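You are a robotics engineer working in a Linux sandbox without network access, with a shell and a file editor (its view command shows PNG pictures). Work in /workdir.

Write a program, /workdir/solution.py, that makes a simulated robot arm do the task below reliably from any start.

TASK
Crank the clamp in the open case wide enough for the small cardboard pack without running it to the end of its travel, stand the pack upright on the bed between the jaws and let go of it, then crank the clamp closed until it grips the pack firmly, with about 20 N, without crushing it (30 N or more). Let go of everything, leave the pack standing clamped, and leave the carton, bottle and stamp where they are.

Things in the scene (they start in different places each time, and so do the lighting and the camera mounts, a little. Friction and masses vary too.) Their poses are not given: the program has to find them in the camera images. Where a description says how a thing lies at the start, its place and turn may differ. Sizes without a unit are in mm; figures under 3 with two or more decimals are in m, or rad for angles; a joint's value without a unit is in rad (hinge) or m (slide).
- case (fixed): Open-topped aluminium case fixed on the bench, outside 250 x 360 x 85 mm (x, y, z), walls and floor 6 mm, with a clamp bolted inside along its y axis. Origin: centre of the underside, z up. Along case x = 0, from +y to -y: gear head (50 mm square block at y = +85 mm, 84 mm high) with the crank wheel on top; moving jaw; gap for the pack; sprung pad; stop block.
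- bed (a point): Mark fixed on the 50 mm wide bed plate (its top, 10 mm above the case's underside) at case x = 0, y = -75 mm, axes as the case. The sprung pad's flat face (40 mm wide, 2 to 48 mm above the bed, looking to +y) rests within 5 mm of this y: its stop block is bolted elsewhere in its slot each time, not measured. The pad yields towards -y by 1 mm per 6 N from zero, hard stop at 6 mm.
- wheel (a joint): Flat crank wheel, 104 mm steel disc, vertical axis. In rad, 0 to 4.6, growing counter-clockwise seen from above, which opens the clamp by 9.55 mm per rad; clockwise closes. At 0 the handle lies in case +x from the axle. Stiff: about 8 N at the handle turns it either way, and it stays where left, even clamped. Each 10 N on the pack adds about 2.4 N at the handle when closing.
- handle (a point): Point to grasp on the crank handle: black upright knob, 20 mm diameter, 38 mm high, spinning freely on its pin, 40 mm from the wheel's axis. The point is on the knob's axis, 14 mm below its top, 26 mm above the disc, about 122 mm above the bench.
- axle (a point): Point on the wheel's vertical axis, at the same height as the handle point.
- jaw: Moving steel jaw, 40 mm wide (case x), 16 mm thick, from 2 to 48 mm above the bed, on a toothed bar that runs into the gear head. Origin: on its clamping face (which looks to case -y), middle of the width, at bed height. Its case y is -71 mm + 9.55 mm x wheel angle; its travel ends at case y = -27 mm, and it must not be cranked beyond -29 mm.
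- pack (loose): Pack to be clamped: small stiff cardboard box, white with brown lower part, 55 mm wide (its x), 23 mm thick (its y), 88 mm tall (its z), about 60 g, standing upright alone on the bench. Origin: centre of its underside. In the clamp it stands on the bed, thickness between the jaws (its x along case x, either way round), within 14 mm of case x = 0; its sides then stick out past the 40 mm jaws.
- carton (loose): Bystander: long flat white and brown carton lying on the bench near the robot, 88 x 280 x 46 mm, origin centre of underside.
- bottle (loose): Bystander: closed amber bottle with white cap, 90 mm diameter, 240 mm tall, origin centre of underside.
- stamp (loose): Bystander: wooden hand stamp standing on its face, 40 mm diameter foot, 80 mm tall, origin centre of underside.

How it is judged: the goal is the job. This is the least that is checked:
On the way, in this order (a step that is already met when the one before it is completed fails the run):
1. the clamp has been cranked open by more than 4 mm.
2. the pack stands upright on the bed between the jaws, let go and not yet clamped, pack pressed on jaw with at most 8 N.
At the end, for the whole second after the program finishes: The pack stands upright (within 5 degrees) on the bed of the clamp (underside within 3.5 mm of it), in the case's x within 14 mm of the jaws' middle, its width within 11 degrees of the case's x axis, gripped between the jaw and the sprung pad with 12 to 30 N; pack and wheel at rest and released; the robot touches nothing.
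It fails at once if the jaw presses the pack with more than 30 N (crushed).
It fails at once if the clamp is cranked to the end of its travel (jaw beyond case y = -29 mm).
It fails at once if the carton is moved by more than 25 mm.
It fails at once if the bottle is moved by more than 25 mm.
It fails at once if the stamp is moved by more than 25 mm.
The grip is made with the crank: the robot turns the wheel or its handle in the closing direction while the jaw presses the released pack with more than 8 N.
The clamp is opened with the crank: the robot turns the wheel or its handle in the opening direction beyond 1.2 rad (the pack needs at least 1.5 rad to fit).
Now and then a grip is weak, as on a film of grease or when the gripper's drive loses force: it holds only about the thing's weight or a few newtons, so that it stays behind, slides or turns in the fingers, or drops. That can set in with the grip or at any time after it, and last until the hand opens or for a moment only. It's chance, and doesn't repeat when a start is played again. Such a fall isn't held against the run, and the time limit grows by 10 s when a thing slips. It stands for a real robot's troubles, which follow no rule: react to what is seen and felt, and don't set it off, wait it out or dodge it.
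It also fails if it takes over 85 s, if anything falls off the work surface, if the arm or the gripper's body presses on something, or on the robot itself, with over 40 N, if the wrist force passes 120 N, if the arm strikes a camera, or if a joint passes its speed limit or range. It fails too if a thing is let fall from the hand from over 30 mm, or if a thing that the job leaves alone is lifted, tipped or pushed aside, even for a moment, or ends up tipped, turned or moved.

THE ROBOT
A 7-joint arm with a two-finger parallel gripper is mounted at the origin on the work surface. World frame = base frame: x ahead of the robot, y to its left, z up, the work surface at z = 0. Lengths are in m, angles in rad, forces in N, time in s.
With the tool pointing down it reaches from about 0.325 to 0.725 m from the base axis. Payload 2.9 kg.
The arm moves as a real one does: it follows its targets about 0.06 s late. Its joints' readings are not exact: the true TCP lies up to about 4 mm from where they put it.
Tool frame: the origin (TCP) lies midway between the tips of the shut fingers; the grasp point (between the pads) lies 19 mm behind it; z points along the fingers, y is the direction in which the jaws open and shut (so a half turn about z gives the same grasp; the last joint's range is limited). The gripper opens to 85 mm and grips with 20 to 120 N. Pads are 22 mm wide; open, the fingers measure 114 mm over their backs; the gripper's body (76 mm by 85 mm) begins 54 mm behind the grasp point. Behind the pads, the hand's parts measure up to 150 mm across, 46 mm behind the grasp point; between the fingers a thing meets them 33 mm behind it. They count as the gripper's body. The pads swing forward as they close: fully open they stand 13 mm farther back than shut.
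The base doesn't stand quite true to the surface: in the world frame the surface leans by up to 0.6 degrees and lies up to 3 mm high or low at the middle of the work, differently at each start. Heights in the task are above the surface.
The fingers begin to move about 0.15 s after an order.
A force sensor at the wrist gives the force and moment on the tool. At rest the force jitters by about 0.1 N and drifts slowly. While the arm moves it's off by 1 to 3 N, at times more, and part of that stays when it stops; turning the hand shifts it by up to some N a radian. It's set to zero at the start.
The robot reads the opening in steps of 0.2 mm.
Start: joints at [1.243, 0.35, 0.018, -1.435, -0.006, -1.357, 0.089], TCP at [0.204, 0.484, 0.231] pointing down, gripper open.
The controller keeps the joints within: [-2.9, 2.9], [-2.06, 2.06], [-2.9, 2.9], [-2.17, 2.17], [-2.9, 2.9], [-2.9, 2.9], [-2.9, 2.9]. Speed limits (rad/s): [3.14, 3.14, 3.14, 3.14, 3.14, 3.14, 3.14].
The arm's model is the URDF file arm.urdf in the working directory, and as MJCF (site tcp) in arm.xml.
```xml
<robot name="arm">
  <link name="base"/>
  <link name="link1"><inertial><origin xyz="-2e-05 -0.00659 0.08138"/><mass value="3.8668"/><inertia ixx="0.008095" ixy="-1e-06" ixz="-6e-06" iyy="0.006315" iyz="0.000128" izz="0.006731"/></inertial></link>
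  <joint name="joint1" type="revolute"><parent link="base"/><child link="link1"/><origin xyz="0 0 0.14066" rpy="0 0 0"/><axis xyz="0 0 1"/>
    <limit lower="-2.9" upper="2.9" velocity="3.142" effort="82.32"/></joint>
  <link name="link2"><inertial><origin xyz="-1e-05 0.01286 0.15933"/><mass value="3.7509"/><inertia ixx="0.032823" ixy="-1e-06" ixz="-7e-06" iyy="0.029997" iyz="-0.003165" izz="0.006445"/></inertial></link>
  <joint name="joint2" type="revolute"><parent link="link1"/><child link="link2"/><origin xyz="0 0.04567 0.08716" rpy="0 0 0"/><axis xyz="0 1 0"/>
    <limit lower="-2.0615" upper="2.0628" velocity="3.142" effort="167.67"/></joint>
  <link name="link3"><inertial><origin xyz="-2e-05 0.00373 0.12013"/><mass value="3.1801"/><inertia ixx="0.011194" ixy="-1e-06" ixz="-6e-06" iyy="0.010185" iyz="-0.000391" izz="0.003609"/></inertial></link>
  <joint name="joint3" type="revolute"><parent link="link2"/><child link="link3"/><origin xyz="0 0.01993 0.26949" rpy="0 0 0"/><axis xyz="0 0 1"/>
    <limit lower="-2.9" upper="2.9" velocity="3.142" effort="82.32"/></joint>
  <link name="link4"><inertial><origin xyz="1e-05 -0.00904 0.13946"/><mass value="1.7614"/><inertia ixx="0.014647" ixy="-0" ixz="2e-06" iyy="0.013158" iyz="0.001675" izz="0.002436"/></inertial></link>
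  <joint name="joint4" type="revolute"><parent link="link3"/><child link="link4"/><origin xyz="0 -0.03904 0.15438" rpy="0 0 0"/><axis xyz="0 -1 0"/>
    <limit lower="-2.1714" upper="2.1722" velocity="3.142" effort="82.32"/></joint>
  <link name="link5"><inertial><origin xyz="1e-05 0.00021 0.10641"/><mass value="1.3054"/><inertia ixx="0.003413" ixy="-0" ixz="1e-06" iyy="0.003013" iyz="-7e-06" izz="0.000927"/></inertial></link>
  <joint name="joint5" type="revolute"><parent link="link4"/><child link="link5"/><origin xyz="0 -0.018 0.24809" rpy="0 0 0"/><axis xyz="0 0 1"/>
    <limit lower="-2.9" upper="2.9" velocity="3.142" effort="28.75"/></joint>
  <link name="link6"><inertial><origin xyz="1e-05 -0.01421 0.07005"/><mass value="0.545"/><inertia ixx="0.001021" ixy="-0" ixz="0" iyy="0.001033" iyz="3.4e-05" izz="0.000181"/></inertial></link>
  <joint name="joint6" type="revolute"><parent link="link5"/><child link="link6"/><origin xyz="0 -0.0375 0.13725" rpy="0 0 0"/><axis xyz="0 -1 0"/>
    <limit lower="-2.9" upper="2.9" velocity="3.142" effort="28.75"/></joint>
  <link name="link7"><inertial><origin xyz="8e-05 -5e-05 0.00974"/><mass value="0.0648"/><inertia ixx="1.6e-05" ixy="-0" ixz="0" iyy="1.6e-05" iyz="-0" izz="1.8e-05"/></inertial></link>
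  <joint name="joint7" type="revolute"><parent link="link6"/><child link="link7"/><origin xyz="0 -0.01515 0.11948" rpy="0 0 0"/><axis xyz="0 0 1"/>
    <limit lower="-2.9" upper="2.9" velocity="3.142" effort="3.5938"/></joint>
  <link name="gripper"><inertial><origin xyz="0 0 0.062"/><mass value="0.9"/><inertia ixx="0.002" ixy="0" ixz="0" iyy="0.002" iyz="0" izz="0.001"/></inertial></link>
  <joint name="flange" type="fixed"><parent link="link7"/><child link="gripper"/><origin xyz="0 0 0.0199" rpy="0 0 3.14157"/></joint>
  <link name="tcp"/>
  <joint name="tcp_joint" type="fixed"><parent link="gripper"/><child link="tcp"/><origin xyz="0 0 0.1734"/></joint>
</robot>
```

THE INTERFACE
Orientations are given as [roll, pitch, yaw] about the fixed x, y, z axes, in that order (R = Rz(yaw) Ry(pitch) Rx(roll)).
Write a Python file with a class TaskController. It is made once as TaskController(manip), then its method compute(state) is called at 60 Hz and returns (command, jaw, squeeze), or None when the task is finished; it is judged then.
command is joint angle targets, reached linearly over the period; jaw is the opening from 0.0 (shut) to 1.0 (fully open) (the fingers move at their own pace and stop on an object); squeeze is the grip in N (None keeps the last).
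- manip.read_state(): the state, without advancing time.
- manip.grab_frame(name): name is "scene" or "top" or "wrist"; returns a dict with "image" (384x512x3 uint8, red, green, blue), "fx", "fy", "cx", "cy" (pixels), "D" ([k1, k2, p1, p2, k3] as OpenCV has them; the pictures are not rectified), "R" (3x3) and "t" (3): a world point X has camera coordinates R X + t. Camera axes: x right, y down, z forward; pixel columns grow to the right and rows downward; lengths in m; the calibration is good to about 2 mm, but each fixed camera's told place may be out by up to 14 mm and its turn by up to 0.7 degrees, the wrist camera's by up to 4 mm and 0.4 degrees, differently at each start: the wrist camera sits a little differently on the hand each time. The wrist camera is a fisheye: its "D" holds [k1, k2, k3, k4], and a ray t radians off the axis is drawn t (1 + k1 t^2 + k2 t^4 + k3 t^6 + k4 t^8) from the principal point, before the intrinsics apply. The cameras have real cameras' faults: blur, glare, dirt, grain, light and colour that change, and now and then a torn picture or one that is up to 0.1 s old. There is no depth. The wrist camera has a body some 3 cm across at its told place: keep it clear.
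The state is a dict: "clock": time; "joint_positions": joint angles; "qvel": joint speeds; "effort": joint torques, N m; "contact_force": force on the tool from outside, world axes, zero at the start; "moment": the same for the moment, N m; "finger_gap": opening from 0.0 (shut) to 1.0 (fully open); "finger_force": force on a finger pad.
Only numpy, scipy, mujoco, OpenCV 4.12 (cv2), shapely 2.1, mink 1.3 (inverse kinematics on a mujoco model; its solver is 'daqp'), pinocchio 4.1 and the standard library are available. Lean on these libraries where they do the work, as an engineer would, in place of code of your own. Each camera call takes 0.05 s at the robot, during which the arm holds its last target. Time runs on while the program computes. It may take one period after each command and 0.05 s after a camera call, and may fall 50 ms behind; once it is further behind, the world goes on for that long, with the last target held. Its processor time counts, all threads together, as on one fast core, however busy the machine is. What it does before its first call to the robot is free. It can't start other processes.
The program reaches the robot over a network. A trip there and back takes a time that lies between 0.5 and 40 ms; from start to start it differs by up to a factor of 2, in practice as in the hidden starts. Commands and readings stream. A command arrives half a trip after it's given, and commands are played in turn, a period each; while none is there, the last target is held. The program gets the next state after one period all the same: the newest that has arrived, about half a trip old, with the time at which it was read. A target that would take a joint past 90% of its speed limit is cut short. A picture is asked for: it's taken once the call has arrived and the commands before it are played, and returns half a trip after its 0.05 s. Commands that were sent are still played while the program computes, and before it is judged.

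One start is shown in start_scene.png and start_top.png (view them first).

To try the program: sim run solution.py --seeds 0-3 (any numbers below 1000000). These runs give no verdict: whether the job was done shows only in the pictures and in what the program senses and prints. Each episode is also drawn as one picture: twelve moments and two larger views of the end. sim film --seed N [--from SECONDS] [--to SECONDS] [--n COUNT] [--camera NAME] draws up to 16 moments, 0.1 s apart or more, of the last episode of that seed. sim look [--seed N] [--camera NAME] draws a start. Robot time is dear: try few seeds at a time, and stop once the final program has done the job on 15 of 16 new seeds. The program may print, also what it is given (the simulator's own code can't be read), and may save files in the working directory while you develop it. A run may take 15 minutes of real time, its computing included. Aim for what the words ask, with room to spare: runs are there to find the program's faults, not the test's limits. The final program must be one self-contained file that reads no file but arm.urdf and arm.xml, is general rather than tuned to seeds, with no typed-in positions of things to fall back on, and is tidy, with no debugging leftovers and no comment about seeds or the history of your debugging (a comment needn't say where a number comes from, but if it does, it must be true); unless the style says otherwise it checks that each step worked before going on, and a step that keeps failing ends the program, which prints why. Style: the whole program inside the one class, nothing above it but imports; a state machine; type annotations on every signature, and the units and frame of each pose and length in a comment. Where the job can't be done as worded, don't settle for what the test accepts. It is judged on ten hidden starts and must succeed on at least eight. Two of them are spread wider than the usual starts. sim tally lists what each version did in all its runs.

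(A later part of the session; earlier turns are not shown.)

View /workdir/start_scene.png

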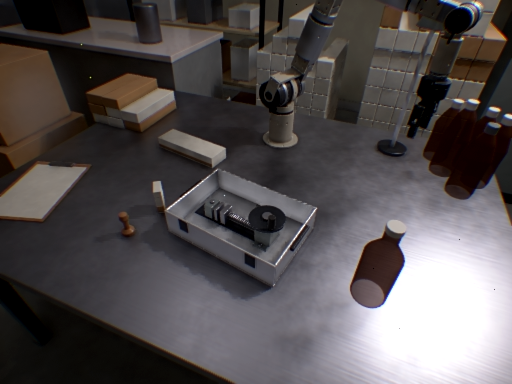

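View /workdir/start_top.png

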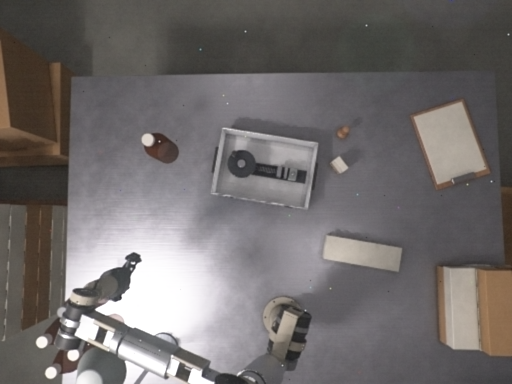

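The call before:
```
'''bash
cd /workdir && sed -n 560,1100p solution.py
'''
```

```text
        if (yield from self._lower(knob[2], 0.06, 6.0)):
            yield from self._rise()
            raise self.Setback("the fingers met something above the wheel", resume)
        yield from self._settle()
        zero = self._force()
        held = abs((yield from self._grasp(50.0)) - 0.020) < 0.003
        if held:
            held = yield from self._turn_wheel(start, goal, zero)
        yield from self._let_go()
        if not held:
            raise self.Setback("the knob slipped in the fingers", resume)

    def _turn_wheel(self, start: float, goal: float, zero: np.ndarray) -> Motion:
        """Leads the held knob round its circle from one angle (rad) to another. Returns whether it stayed held.

        The arm is soft and has backlash, so its target drifts along the circle's tangent, giving way to
        forces across it, until the measured TCP is at the goal. zero: the free hand's force (N, world frame).
        """
        turn = self._matrix(self.clamp)[:3, :3]
        axle = self._tool()[:3, 3] - turn @ self._crank_arm(start)  # m, world frame, at the TCP's height
        sense, grip_gap, drags = np.sign(goal - start), self._finger_gap(), []
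        tightening = self.pack_in_clamp and sense < 0
        most = self.drag + (self.DRAG_PER_GRIP * (self.GRIP + 7) if tightening else 15)  # N
        angles, speed = deque([start], maxlen=round(self.DELAY * self.RATE) + 1), 0.0  # rad, rad/s
        while held := abs(self._finger_gap() - grip_gap) < 0.002:
            tcp, force = self._tool()[:3, 3], self._force() - zero
            x, y, _ = (tcp - axle) @ turn
            angles.append(angles[-1] + (np.arctan2(y, x) - angles[-1] + np.pi) % (2 * np.pi) - np.pi)
            angle = 2 * angles[-1] - angles[0]  # by the time this command takes effect
            outward = turn @ self._crank_arm(angle) / self.CRANK_RADIUS
            tangent, left = sense * np.cross(turn[:, 2], outward), sense * (goal - angle)
            drags.append(-force @ tangent)
            if left < 0 or drags[-1] > most or np.linalg.norm(self.hand[:3] - tcp) > 0.04:
                break
            speed = min(speed + 3.0 / self.RATE, np.clip(1.5 * left - 0.2, 0.3 if self.pack_in_clamp else 0.5, 1.0))
            give = 0.0010 * (force @ outward) * outward + [0, 0, 0.0004 * force[2]]  # m/s
            self._aim(self.hand + np.r_[self.CRANK_RADIUS * speed * tangent + give, 0, 0] / self.RATE)
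            yield
        for _ in range(8):  # takes most of the strain off before the fingers open
            self._aim(self.hand + np.r_[(self._tool()[:2, 3] - self.hand[:2]) / 8, 0, 0, 0])
            yield
        if held and not self.pack_in_clamp and len(drags) > 2 * self.RATE:
            self.drag = float(np.median(drags))
        return held

    def _crank_arm(self, angle: float) -> np.ndarray:
        """From the axle to the knob, in m in the case frame."""
        return self.CRANK_RADIUS * np.array([np.cos(angle), np.sin(angle), 0])

    def _gap(self) -> float:
        """Between jaw and pad, in m along case y."""
        return self.clamp[self.JAW_Y] - self.clamp[self.PAD_Y]

    def _from_bolt(self) -> np.ndarray:
        """From the stop block's bolt to the jaw and to the pad, in m along case y."""
        return self.clamp[[self.JAW_Y, self.PAD_Y]] - self.clamp[self.BOLT_Y]

    # ---------------------------------------------------------------- arm and hand

    def _tool(self) -> np.ndarray:
        """The measured tool frame in the world frame (4 x 4, m)."""
        self.arm.update(np.array(self.state["joint_positions"]))
        return self.arm.get_transform_frame_to_world("tcp", "site").as_matrix()

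    def _force(self) -> np.ndarray:
        """The smoothed wrist force in the world frame (N)."""
        return np.mean(self.forces, axis=0)

    def _finger_gap(self) -> float:
        """Between the pads, in m."""
        return self.state["finger_gap"] * self.STROKE

    def _solve(self, hand: np.ndarray, joints: np.ndarray) -> np.ndarray:
        """The joint angles for a hand pose, starting from those of a pose near it."""
        turn = mink.SO3.from_rpy_radians(np.pi, hand[4], hand[3])
        self.tool_task.set_target(mink.SE3.from_rotation_and_translation(turn, hand[:3]))
        self.arm.update(joints)
        for _ in range(2):
            change = mink.solve_ik(self.arm, [self.tool_task, self.elbow_task], 1.0, "daqp", 1e-6, limits=self.limits)
            self.arm.integrate_inplace(change, 1.0)
        return self.arm.q

    def _aim(self, hand: np.ndarray) -> None:
        """Commands a hand pose for this period."""
        self.hand, self.joints = hand, self._solve(hand, self.joints)

    @staticmethod
    def _between(start: np.ndarray, goal: np.ndarray, shares: np.ndarray) -> np.ndarray:
        """Hand poses at shares (0 to 1) of the way from one to another, swinging round the base."""
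        ends = np.array([start, goal])
        ends[:, :2] = np.c_[np.hypot(ends[:, 0], ends[:, 1]), np.arctan2(ends[:, 1], ends[:, 0])]
        hands = ends[0] + np.outer(shares, ends[1] - ends[0])
        hands[:, :2] = hands[:, :1] * np.c_[np.cos(hands[:, 1]), np.sin(hands[:, 1])]
        return hands

    def _route(self, start: np.ndarray, goal: np.ndarray, joints: np.ndarray) -> np.ndarray | None:
        """Joint angles at even steps on the way between two hand poses; None if the arm cannot follow it."""
        count = 4 + int(8 * np.linalg.norm(goal - start))
        path = [joints]
        for hand in self._between(start, goal, np.arange(1, count + 1) / count):
            path.append(self._solve(hand, path[-1]))
            if np.linalg.norm(self.tool_task.compute_error(self.arm)) > 0.003 or not 0.3 < -path[-1][5] < 2.3:
                return None  # out of reach, or the wrist is straight or folded onto the forearm
        return np.array(path)

    def _can_follow(self, *hands: np.ndarray) -> bool:
        """Whether the arm can go through these hand poses in turn."""
        joints = self.joints
        for start, goal in zip((self.hand, *hands), hands):
            if (path := self._route(start, goal, joints)) is None:
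                return False
            joints = path[-1]
        return True

    def _move(self, goal: np.ndarray, speed: float = 0.35) -> Motion:
        """Moves to a hand pose at a mean speed (m/s), or as fast as the joints allow."""
        start, path = self.hand, self._route(self.hand, goal, self.joints)
        if path is None:
            raise self.Setback(f"the hand pose {goal.round(3)} is out of reach", self.step)
        if np.abs(goal - start).max() < 0.002:
            return
        joint_time = (len(path) - 1) * np.abs(np.diff(path, axis=0)).max() / 1.3  # 2.4 rad/s at the peak
        way = np.linalg.norm(goal[:3] - start[:3])
        periods = round(self.RATE * max(0.3, way / speed, np.sqrt(8 * way), joint_time))
        time = np.arange(1, periods + 1) / periods
        for hand in self._between(start, goal, time ** 3 * (10 - 15 * time + 6 * time ** 2)):
            self._aim(hand)
            yield

    def _wait(self, seconds: float) -> Motion:
        for _ in range(round(seconds * self.RATE)):
            yield

    def _settle(self) -> Motion:
        """Waits until the arm has crept up to its target."""
        yield from self._wait(0.1)
        for _ in range(round(0.7 * self.RATE)):
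            if np.linalg.norm(self._tool()[:3, 3] - self.hand[:3]) < 0.001 and np.abs(self.state["qvel"]).max() < 0.012:
                return
            yield

    def _lower(self, z: float, speed: float, limit: float) -> Motion:
        """Lowers the TCP to world z (m) at a speed (m/s). Returns whether a force over limit (N) stopped it."""
        zero, pace = self._force()[2], 0.0
        while (left := self.hand[2] - z) > 1e-5:
            if self._force()[2] - zero > limit:
                self._aim(np.r_[self.hand[:2], max(self.hand[2], self._tool()[2, 3] - 0.002), self.hand[3:]])
                yield from self._wait(0.2)
                if self._force()[2] - zero > limit / 2:  # a real contact is still there at rest
                    return True
                pace = 0.0
            pace = min(pace + 0.4 / self.RATE, speed, np.sqrt(0.6 * left))
            self._aim(self.hand - [0, 0, min(pace / self.RATE, left), 0, 0])
            yield
        return False

    def _rise(self) -> Motion:
        """Draws the hand straight up until it is clear of everything on the bench."""
        yield from self._move(np.r_[self.hand[:2], max(self.hand[2], self.clamp[2] + self.HOVER), self.hand[3:]], 0.25)

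    def _grasp(self, squeeze: float) -> Motion:
        """Shuts the fingers with a force (N). Returns the gap (m) at which they stop."""
        self.opening, self.squeeze = 0.0, squeeze
        yield from self._fingers_at_rest()
        return self._finger_gap()

    def _let_go(self) -> Motion:
        """Opens the fingers clear of what they hold and draws the hand up."""
        self.opening = min(max(self._finger_gap(), self.PACK_SIZE[1]) + 0.020, self.STROKE)
        yield from self._fingers_at_rest()
        yield from self._rise()

    def _fingers_at_rest(self) -> Motion:
        yield from self._wait(0.25)
        gaps: deque[float] = deque(maxlen=8)
        for _ in range(round(self.RATE)):
            gaps.append(self._finger_gap())
            if len(gaps) == gaps.maxlen and np.ptp(gaps) < 0.0005:
                return
            yield

    # ---------------------------------------------------------------- taking pictures

    def _picture(self, camera: str) -> View:
        return self.View([self.manip.grab_frame(camera) for _ in range(3)], self.mounts[camera])

    def _look(self, hand: np.ndarray) -> Motion:
        """Returns the wrist camera's view from a hand pose."""
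        yield from self._move(hand)
        yield from self._settle()
        return self._picture("wrist")

    def _look_both_sides(self, spot: np.ndarray, height: float, yaw: float) -> Motion:
        """Returns views of a world point (m) from its left and its right, the nearer first."""
        offsets = Rotation.from_euler("z", yaw).apply([[0.22 * height, 0.08, 0], [0.22 * height, -0.08, 0]])
        hands = [self._viewpoint(spot + offset, height, yaw) for offset in offsets]
        views = []
        for hand in sorted(hands, key=lambda hand: np.linalg.norm(hand - self.hand)):
            views.append((yield from self._look(hand)))
        return views

    def _viewpoint(self, spot: np.ndarray, height: float, yaw: float) -> np.ndarray:
        """The hand pose that puts the camera over a world point, with the TCP at a height over the bench (m)."""
        xy = (spot - Rotation.from_euler("z", yaw).apply(self.CAMERA_OFFSET))[:2]
        radius = np.linalg.norm(xy)
        return np.r_[xy * np.clip(radius, *self.REACH) / radius, self.clamp[2] + height, yaw, 0]

    def _gap_viewpoint(self) -> np.ndarray:
        """The hand pose for a look down into the gap."""
        return self._viewpoint(self._to_world(self.clamp, [0.005 + self._aside(), -0.064, 0]), self.HOVER, self.clamp[5])

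    def _wheel_viewpoint(self) -> np.ndarray:
        """The hand pose for a look down on the wheel."""
        spot = self._to_world(self.clamp, self.AXLE + [self._aside(), -0.02, 0])
        return self._viewpoint(spot, self.HOVER + 0.03, self.clamp[5] - np.pi / 2)

    def _aside(self) -> float:
        """A shift (m along case x) that takes the camera out of a glare when a state is tried again."""
        return (0.0, 0.025, -0.010, 0.045)[self.setbacks[self.step]]

    # ---------------------------------------------------------------- wire models

    @staticmethod
    def _to_world(pose: np.ndarray, points: Sequence[float] | np.ndarray) -> np.ndarray:
        """Points (m) from the frame of the thing with this pose to the world frame."""
        return np.asarray(points) @ Rotation.from_euler("xyz", pose[3:6]).as_matrix().T + pose[:3]

    @staticmethod
    def _to_local(pose: np.ndarray, points: np.ndarray) -> np.ndarray:
        """Points (m) from the world frame to the frame of the thing with this pose."""
        return (points - pose[:3]) @ Rotation.from_euler("xyz", pose[3:6]).as_matrix()

    @staticmethod
    def _matrix(pose: np.ndarray) -> np.ndarray:
        """The frame of the thing with this pose in the world frame (4 x 4, m)."""
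        return np.r_[np.c_[Rotation.from_euler("xyz", pose[3:6]).as_matrix(), pose[:3]], [[0, 0, 0, 1]]]

    @staticmethod
    def _grid(half: float, step: float) -> np.ndarray:
        """Shifts (m) that cover a square in the x-y plane."""
        ticks = np.arange(-half, half + step / 2, step)
        return np.stack(np.meshgrid(ticks, ticks, [0.0]), axis=-1).reshape(-1, 3)

    @staticmethod
    def _line(a: Sequence[float], b: Sequence[float], step: float, polarity: int = 0, part: int = 0) -> np.ndarray:
        """Edges from a to b, about a step apart (m)."""
        span = np.subtract(b, a)
        length = np.linalg.norm(span)
        count = max(2, round(length / step))
        points = a + span * (np.arange(count)[:, None] + 0.5) / count
        return np.c_[points, np.tile([*span / length, polarity, part], (count, 1))]

    @staticmethod
    def _ring(centre: Sequence[float], radius: float, count: int, polarity: int, part: int = 0) -> np.ndarray:
        """Edges counter-clockwise round a level circle (m)."""
        turn = np.arange(count) * 2 * np.pi / count
        cos, sin, zero = np.cos(turn), np.sin(turn), np.zeros(count)
        return np.c_[centre + radius * np.c_[cos, sin, zero], -sin, cos, zero, zero + polarity, zero + part]

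    def _posed(self, pose: np.ndarray, edges: np.ndarray) -> np.ndarray:
        """Edges in the world frame, for a pack pose or a clamp."""
        turn = Rotation.from_euler("xyz", pose[3:6]).as_matrix()
        points = edges[:, :3] if len(pose) == 6 else self._assembled(pose, edges)
        return np.c_[points @ turn.T + pose[:3], edges[:, 3:6] @ turn.T, edges[:, 6:]]

    def _assembled(self, clamp: np.ndarray, edges: np.ndarray) -> np.ndarray:
        """The edges' points in the case frame (m), each part moved to where the clamp has it."""
        shifts = np.zeros((5, 3))
        shifts[self.KNOB], shifts[self.JAW:, 1] = self._crank_arm(clamp[self.ANGLE]), clamp[self.JAW_Y:]
        return edges[:, :3] + shifts[edges[:, 7].astype(int)]

    def _clamp_edges(self, clamp: np.ndarray, eye: np.ndarray) -> np.ndarray:
        """The edges of case and clamp that can be seen from a world point (m)."""
        eye = self._to_local(clamp, eye)
        x, y, z = self.CASE_SIZE * [0.5, 0.5, 1]
        rim = [(-x, -y, z), (x, -y, z), (x, y, z), (-x, y, z)]
        disc = self._ring(self.AXLE + [0, 0, 0.097], 0.0514, 60, -1)
        outward = (disc[:, :3] - self.AXLE) * [1, 1, 0]
        rows = [self._line(rim[i - 1], rim[i], 0.012) for i in range(4)] + [
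            self._line((0.0245, -0.155, self.BED_Z), (0.0245, 0.025, self.BED_Z), 0.006, -1),  # the bed
< truncated lines 281-298 >
...s = self._assembled(clamp, edges)[:, None, None]
        with np.errstate(divide="ignore", invalid="ignore"):
            cuts = (np.array(screens) - points) / (eye - points)  # along each sight line, 1 at the eye
        enter, leave = cuts.min(axis=2).max(axis=2), cuts.max(axis=2).min(axis=2)
        return edges[~((leave > np.maximum(enter, 0.005)) & (enter < 1)).any(axis=1)]

    def _pack_model(self, step: float) -> tuple[np.ndarray, np.ndarray]:
        """The pack's edges a step (m) apart, and the two faces (see _facing) that meet in each."""
        x, y, z = self.PACK_SIZE * [0.5, 0.5, 1]
        corners, rows, faces = [(x, -y), (x, y), (-x, y), (-x, -y)], [], []
        for side, a in enumerate(corners):
            b = corners[(side + 1) % 4]
            lines = [((*a, z), (*b, z), 4), ((*a, 0), (*b, 0), 5), ((*b, 0), (*b, z), (side + 1) % 4)]
            for start, end, other in lines + [((*a, level), (*b, level), side) for level in self.BAND_Z]:
                rows.append(self._line(start, end, step))
                faces += [(side, other)] * len(rows[-1])
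        return np.vstack(rows), np.array(faces)

    def _facing(self, eye: np.ndarray) -> np.ndarray:
        """How squarely the pack's +x, +y, -x, -y, top and bottom face look at points in its frame (m)."""
        half = self.PACK_SIZE / 2
        x, y, z = np.moveaxis(eye - [0, 0, half[2]], -1, 0)
        heights = np.stack([x, y, -x, -y, z, -z], axis=-1) - half[[0, 1, 0, 1, 2, 2]]
        return heights / np.linalg.norm(eye, axis=-1, keepdims=True)

    def _pack_edges(self, pack: np.ndarray, eye: np.ndarray) -> np.ndarray:
        """The pack's edges that can be seen from a world point (m)."""
        edges, faces = self.pack_model
        return edges[self._facing(self._to_local(pack, eye))[faces].max(axis=1) > 0.08]

    # ---------------------------------------------------------------- finding things

    def _fit(self, views: Sequence[View], outline: Callable[[np.ndarray, np.ndarray], np.ndarray],
             guess: np.ndarray, spread: Sequence[float], reaches: Sequence[float],
             mount_spread: Sequence[float] = (0,) * 6) -> tuple[np.ndarray, float]:
        """Fits a pack pose or a clamp, and if asked the camera's mount, to the edges in one camera's views.

        The spreads say how far each value may be out (m, rad; 0 holds it), the reaches how far (px)
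        to seek the edges in each round. Returns the result and the share of the edges that it meets.
        """
        prior, scale = np.r_[guess, views[0].mount], np.r_[spread, mount_spread]
        free = np.flatnonzero(scale)

        def unpack(x: np.ndarray) -> list[np.ndarray]:
            values = prior.copy()
            values[free] += x * scale[free]
            return np.split(values, [len(guess)])

        def misses(x: np.ndarray) -> np.ndarray:
            pose, mount = unpack(x)
            return np.concatenate([
                ((view.project(self._posed(pose, edges)[:, :3], mount) - pixels) * normals).sum(axis=1)
                for view, edges, pixels, normals in matches])

        def cost(x: np.ndarray) -> np.ndarray:
            return np.r_[x, np.sqrt(weights) * np.arctan(4 * misses(x) / reach)]

        x, pose = np.zeros(len(free)), guess
        for reach in reaches:
            matches, weights = [], np.empty(0)
            for view in views:
                edges = outline(pose, view.eye())
                pixels, normals, weight = view.match(self._posed(pose, edges), reach)
                seen = weight >= 0
                matches.append((view, edges[seen], pixels[seen], normals[seen]))
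                weights = np.r_[weights, weight[seen]]
            x = least_squares(cost, x, max_nfev=4, ftol=1e-3).x
            pose, views[0].mount[:] = unpack(x)
        return pose, float(weights @ (np.abs(misses(x)) < 1.2) / max(len(weights), 12))

    def _parts(self, *parts: int) -> Callable[[np.ndarray, np.ndarray], np.ndarray]:
        """An outline, for _fit, of these parts of the clamp only."""
        def outline(clamp: np.ndarray, eye: np.ndarray) -> np.ndarray:
            edges = self._clamp_edges(clamp, eye)
            return edges[np.isin(edges[:, 7], parts)]
        return outline

    def _landmarks(self, clamp: np.ndarray, eye: np.ndarray) -> np.ndarray:
        """The outline of bed, disc and hub, which cannot be taken for edges next to them."""
        edges = self._parts(self.CASE)(clamp, eye)
        return edges[edges[:, 6] != 0]

    def _spot_case(self, view: View) -> tuple[np.ndarray, float]:
        """A rough clamp and its score from a view from above: first the dark disc, then the turn about it."""
        cell, corner, half = 0.003, np.array([0.15, -0.55]), 20  # m, m in the world frame, cells
        matrix = view.matrix()
        plan = cv2.warpPerspective(view.grey, np.c_[matrix[:, :2] * cell, matrix @ [*corner, 0.097, 1]], (250, 370),
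                                   flags=cv2.WARP_INVERSE_MAP | cv2.INTER_LINEAR, borderMode=cv2.BORDER_REPLICATE)
        xy = self._grid(half * cell, cell)[:, :2].reshape(2 * half + 1, -1, 2)
        radius = np.linalg.norm(xy, axis=2, keepdims=True) + 1e-9
        rings = np.exp(-((radius - 0.0514) / cell) ** 2) - np.exp(-((radius - 0.0144) / cell) ** 2)
        response = cv2.matchTemplate(view.unit_slope(plan), np.float32(xy / radius * rings), cv2.TM_CCORR)
        axles = np.zeros((3, 3))  # m, world frame
        for axle in axles:
            peak = cv2.minMaxLoc(response)[3]
            cv2.circle(response, peak, 10, 0, -1)
            axle[:2] = corner + (np.array(peak) + half) * cell
        clamp = np.r_[-self.AXLE, 0, 0, 0, 0, self.JAW_SHUT_Y, -0.075, -0.075 - self.BOLT_BEHIND_PAD]
        edges = self._posed(clamp, self._parts(self.CASE)(clamp, np.array([0, 0, 10.0])))
        yaws = np.radians(np.arange(-180, 180, 1.5))
        scores = np.array([view.agreement(self._posed(np.r_[0, 0, 0, 0, 0, yaw], edges), axles).mean(axis=1)
                           for yaw in yaws])
        turn, place = np.unravel_index(scores.argmax(), scores.shape)
        clamp[:3], clamp[5] = axles[place] - Rotation.from_euler("z", yaws[turn]).apply(self.AXLE), yaws[turn]
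        return clamp, float(scores.max())

    def _slide(self, view: View, parts: Sequence[int], shifts: np.ndarray) -> tuple[int, float]:
        """Which case-frame shift (m) of these parts suits the view best, and its score."""
        edges = self._posed(self.clamp, self._parts(*parts)(self.clamp, view.eye()))
        scores = view.agreement(edges, self._to_world(self.clamp, shifts) - self.clamp[:3]).mean(axis=1)
        return int(scores.argmax()), float(scores.max())

    def _scan_jaws(self, view: View) -> None:
        """Sets the jaw, the pad and the stop block roughly, by trying all the places they can have."""
        if self.pack_in_clamp:
            rest, pack_y = self.clamp[self.BOLT_Y] + self.BOLT_BEHIND_PAD, self._to_local(self.clamp, self.pack[:3])[1]
            ranges = [((self.PAD,), rest - 0.007, min(rest + 0.001, pack_y - 0.010)), ((self.JAW,), pack_y + 0.008, -0.026)]
        else:
            ranges = [((self.PAD, self.BLOCK), -0.083, -0.067), ((self.JAW,), -0.073, -0.026)]
        for parts, low, high in ranges:
            values = [self.JAW_Y + part - self.JAW for part in parts]
            moves = np.arange(low, high, 0.0004) - self.clamp[values[0]]
            self.clamp[values] += moves[self._slide(view, parts, np.outer(moves, [0, 1, 0]))[0]]

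    def _scan_knob(self, view: View) -> float:
        """Sets the wheel angle roughly, near the one that the jaw's place implies. Returns the score."""
        self.clamp[self.ANGLE] = angle = (self.clamp[self.JAW_Y] - self.JAW_SHUT_Y) / self.LEAD
        angles = angle + np.arange(-0.3, 0.3, 0.01)
        shifts = np.array([self._crank_arm(a) for a in angles]) - self._crank_arm(angle)
        best, score = self._slide(view, (self.KNOB,), shifts)
        self.clamp[self.ANGLE] = angles[best]
        return score

    def _fit_clamp(self, views: Sequence[View]) -> bool:
        """Fits the whole clamp and the wrist camera's mount to the high, the gap and the wheel view."""
        case, mount = [0.01, 0.01, 0.003, 0.005, 0.005, 0.05], [0.002] * 3 + [0.003] * 3
        self.clamp, _ = self._fit(views, self._landmarks, self.clamp, case + [0] * 4, (14, 8, 4), mount)
        self._scan_jaws(views[1])
        self._scan_knob(views[2])
        self.clamp, quality = self._fit(views, self._clamp_edges, self.clamp, case + [0.1] + [0.002] * 3, (3, 2), mount)
        return quality > 0.55

    def _fit_knob(self, view: View) -> bool:
        """Refits the wheel angle, and within the arm's error the case's place, to a view of the wheel."""
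        self.clamp, _ = self._fit([view], self._landmarks, self.clamp, [0.0005] * 2 + [0] * 8, (4, 2))
        self._scan_knob(view)
        self.clamp, quality = self._fit([view], self._parts(self.KNOB), self.clamp, [0] * 6 + [0.1, 0, 0, 0], (3, 2))
        return quality > 0.25

    def _measure_jaws(self, view: View, resume: State) -> None:
        """Refits the jaw, the pad and the stop block to a view of the gap."""
        self.clamp, _ = self._fit([view], self._landmarks, self.clamp, [0.0005] * 2 + [0] * 8, (4, 2))
        self._scan_jaws(view)
        self.clamp, quality = self._fit([view], self._parts(self.JAW, self.PAD, self.BLOCK), self.clamp,
                                        [0] * 7 + [0.002] * 3, (3, 2))
        if quality < 0.5:
            raise self.Setback("the jaws cannot be made out", resume)

    def _turns(self, rest: int) -> np.ndarray:
        """[roll, pitch, yaw] (rad, world frame) for all the ways round in which the pack can have this rest."""
        return np.array([(*self.RESTS[rest][:2], yaw) for yaw in np.radians(np.arange(0, 360 if rest else 180, 12))])

    def _in_case(self, places: np.ndarray, margin: float = 0.0) -> np.ndarray:
        """Which world places (m) lie within the case's outline, grown by a margin (m)."""
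        return (np.abs(self._to_local(self.clamp, places)[:, :2]) < self.CASE_SIZE[:2] / 2 + margin).all(axis=1)

    def _busiest(self, views: Sequence[View], places: np.ndarray, height: float, share: float) -> np.ndarray:
        """The share of world places (m) with the most edges about them, at a height (m) above them."""
        clutter = np.zeros(len(places))
        for view in views:
            size = int(0.06 * view.K[0, 0] / np.linalg.norm(view.eye() - places.mean(axis=0)))
            busy = cv2.blur((view.slope ** 2).sum(axis=2), (size, size))
            clutter += np.sqrt(np.abs(view.sample(busy, view.project(places[:, None] + [0, 0, height]))[:, 0]))
        return places[clutter >= np.quantile(clutter, 1 - share)]

    def _scan_pack(self, views: Sequence[View], places: np.ndarray, turns: np.ndarray) -> list[tuple[np.ndarray, float]]:
        """Tries the pack at all world places (m) in all turns. Returns the two best distinct poses and scores."""
        edges, faces = self.rough_pack_model
        band = edges[:, 2] == self.BAND_Z[1]
        scores = np.zeros((len(turns), len(places)))
        for score, turn in zip(scores, turns):
            pose = np.r_[0, 0, 0, turn]
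            turned = self._posed(pose, edges)
            low, high = (self._to_world(pose, edges[band, :3] + [0, 0, dz]) for dz in (-0.011, 0.028))
            for view in views:
                facing = np.float32(np.clip(5 * self._facing(self._to_local(pose, view.eye() - places)), 0, 1))
                seen = np.maximum(facing[:, faces[:, 0]], facing[:, faces[:, 1]])
                brown, white = (cv2.remap(view.brown, *view.sweep(spots, places), cv2.INTER_LINEAR) for spots in (low, high))
                score += (view.agreement(turned, places) * seen).sum(axis=1) / seen.sum(axis=1)
                score += 0.4 * ((brown - 2 * white) * seen[:, band]).sum(axis=1) / (seen[:, band].sum(axis=1) + 1)
        found = []
        for _ in range(2):
            turn, place = np.unravel_index(scores.argmax(), scores.shape)
            found.append((np.r_[places[place], turns[turn]], float(scores[turn, place]) / len(views)))
            scores[:, np.linalg.norm(places - places[place], axis=1) < 0.05] = -np.inf
        return found

    def _guess_pack(self) -> list[np.ndarray]:
        """Likely pack poses from the fixed cameras' first pictures. Notes the bystanders' places as well."""
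        for view in self.fixed_views:  # the case, measured by now, shows how these cameras really sit
            edges = self._posed(self.clamp, self._parts(self.CASE)(self.clamp, view.eye()))
            shifts = self._grid(0.036, 0.003)
            view.mount[:] = 0
            view.mount[:3] = shifts[view.agreement(edges, -shifts @ view.R).mean(axis=1).argmax()]
            self._fit([view], self._parts(self.CASE), self.clamp, [0] * 10, (3, 2), [0.006] * 3 + [0.005] * 3)
        places = self._grid(0.85, 0.005) + [0, 0, self.clamp[2]]
        radius = np.linalg.norm(places, axis=1)
        places = places[(places[:, 0] > 0.45 * radius) & (radius > 0.30) & (radius < 0.85) & ~self._in_case(places, 0.01)]
        brown = [view.sample(view.brown, view.project(places[:, None] + [[0, 0, 0.045], [0, 0, 0.07]]))
                 for view in self.fixed_views]
        self.bystanders = places[np.mean(brown, axis=(0, 2)) > 0.55]
        places = self._busiest(self.fixed_views, places[np.linalg.norm(places, axis=1) < 0.76], 0.05, 0.35)
        return [pose for pose, _ in self._scan_pack(self.fixed_views, places, self._turns(0))]

    def _band_in_hand(self) -> float:
        """How far (m) along the tool's z axis from the TCP the held pack's brown part appears to be."""
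        view, tool = self._picture("wrist"), self._tool()
        face = np.mgrid[0:1, -0.006:0.007:0.002, 0:0.110:0.001].reshape(3, 7, -1).T + self.PACK_SIZE * [0.5, 0, 0]
        brown = view.sample(view.brown, view.project(face @ tool[:3, :3].T + tool[:3, 3])).mean(axis=1)
        return float(np.average(face[:, 0, 2], weights=np.maximum(brown - brown.max() / 2, 1e-6)))

    def _find_seated_pack(self, view: View) -> bool:
        """Fits the pack's pose to a view of the gap. Returns whether it stands on the bed there."""
        seats = np.mgrid[-0.024:0.025:0.002, 0.006:0.030:0.001, 0:1].reshape(3, -1).T
        places = self._to_world(self.clamp, seats + [0, self.clamp[self.BOLT_Y] + self.BOLT_BEHIND_PAD, self.BED_Z])
        turns = np.array([(0, 0, self.clamp[5] + yaw) for yaw in np.radians(np.arange(-16, 17, 4))])
        guess, _ = self._scan_pack([view], places, turns)[0]

        def top(pack: np.ndarray, eye: np.ndarray) -> np.ndarray:
            edges = self._pack_edges(pack, eye)
            return edges[edges[:, 2] > self.PACK_SIZE[2] - 1e-4]

        pack, quality = self._fit([view], top, guess, [0.002, 0.002, 0, 0, 0, 0.05], (3, 2))
        if quality > 0.5:
            self.pack = pack
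        return quality > 0.5
```

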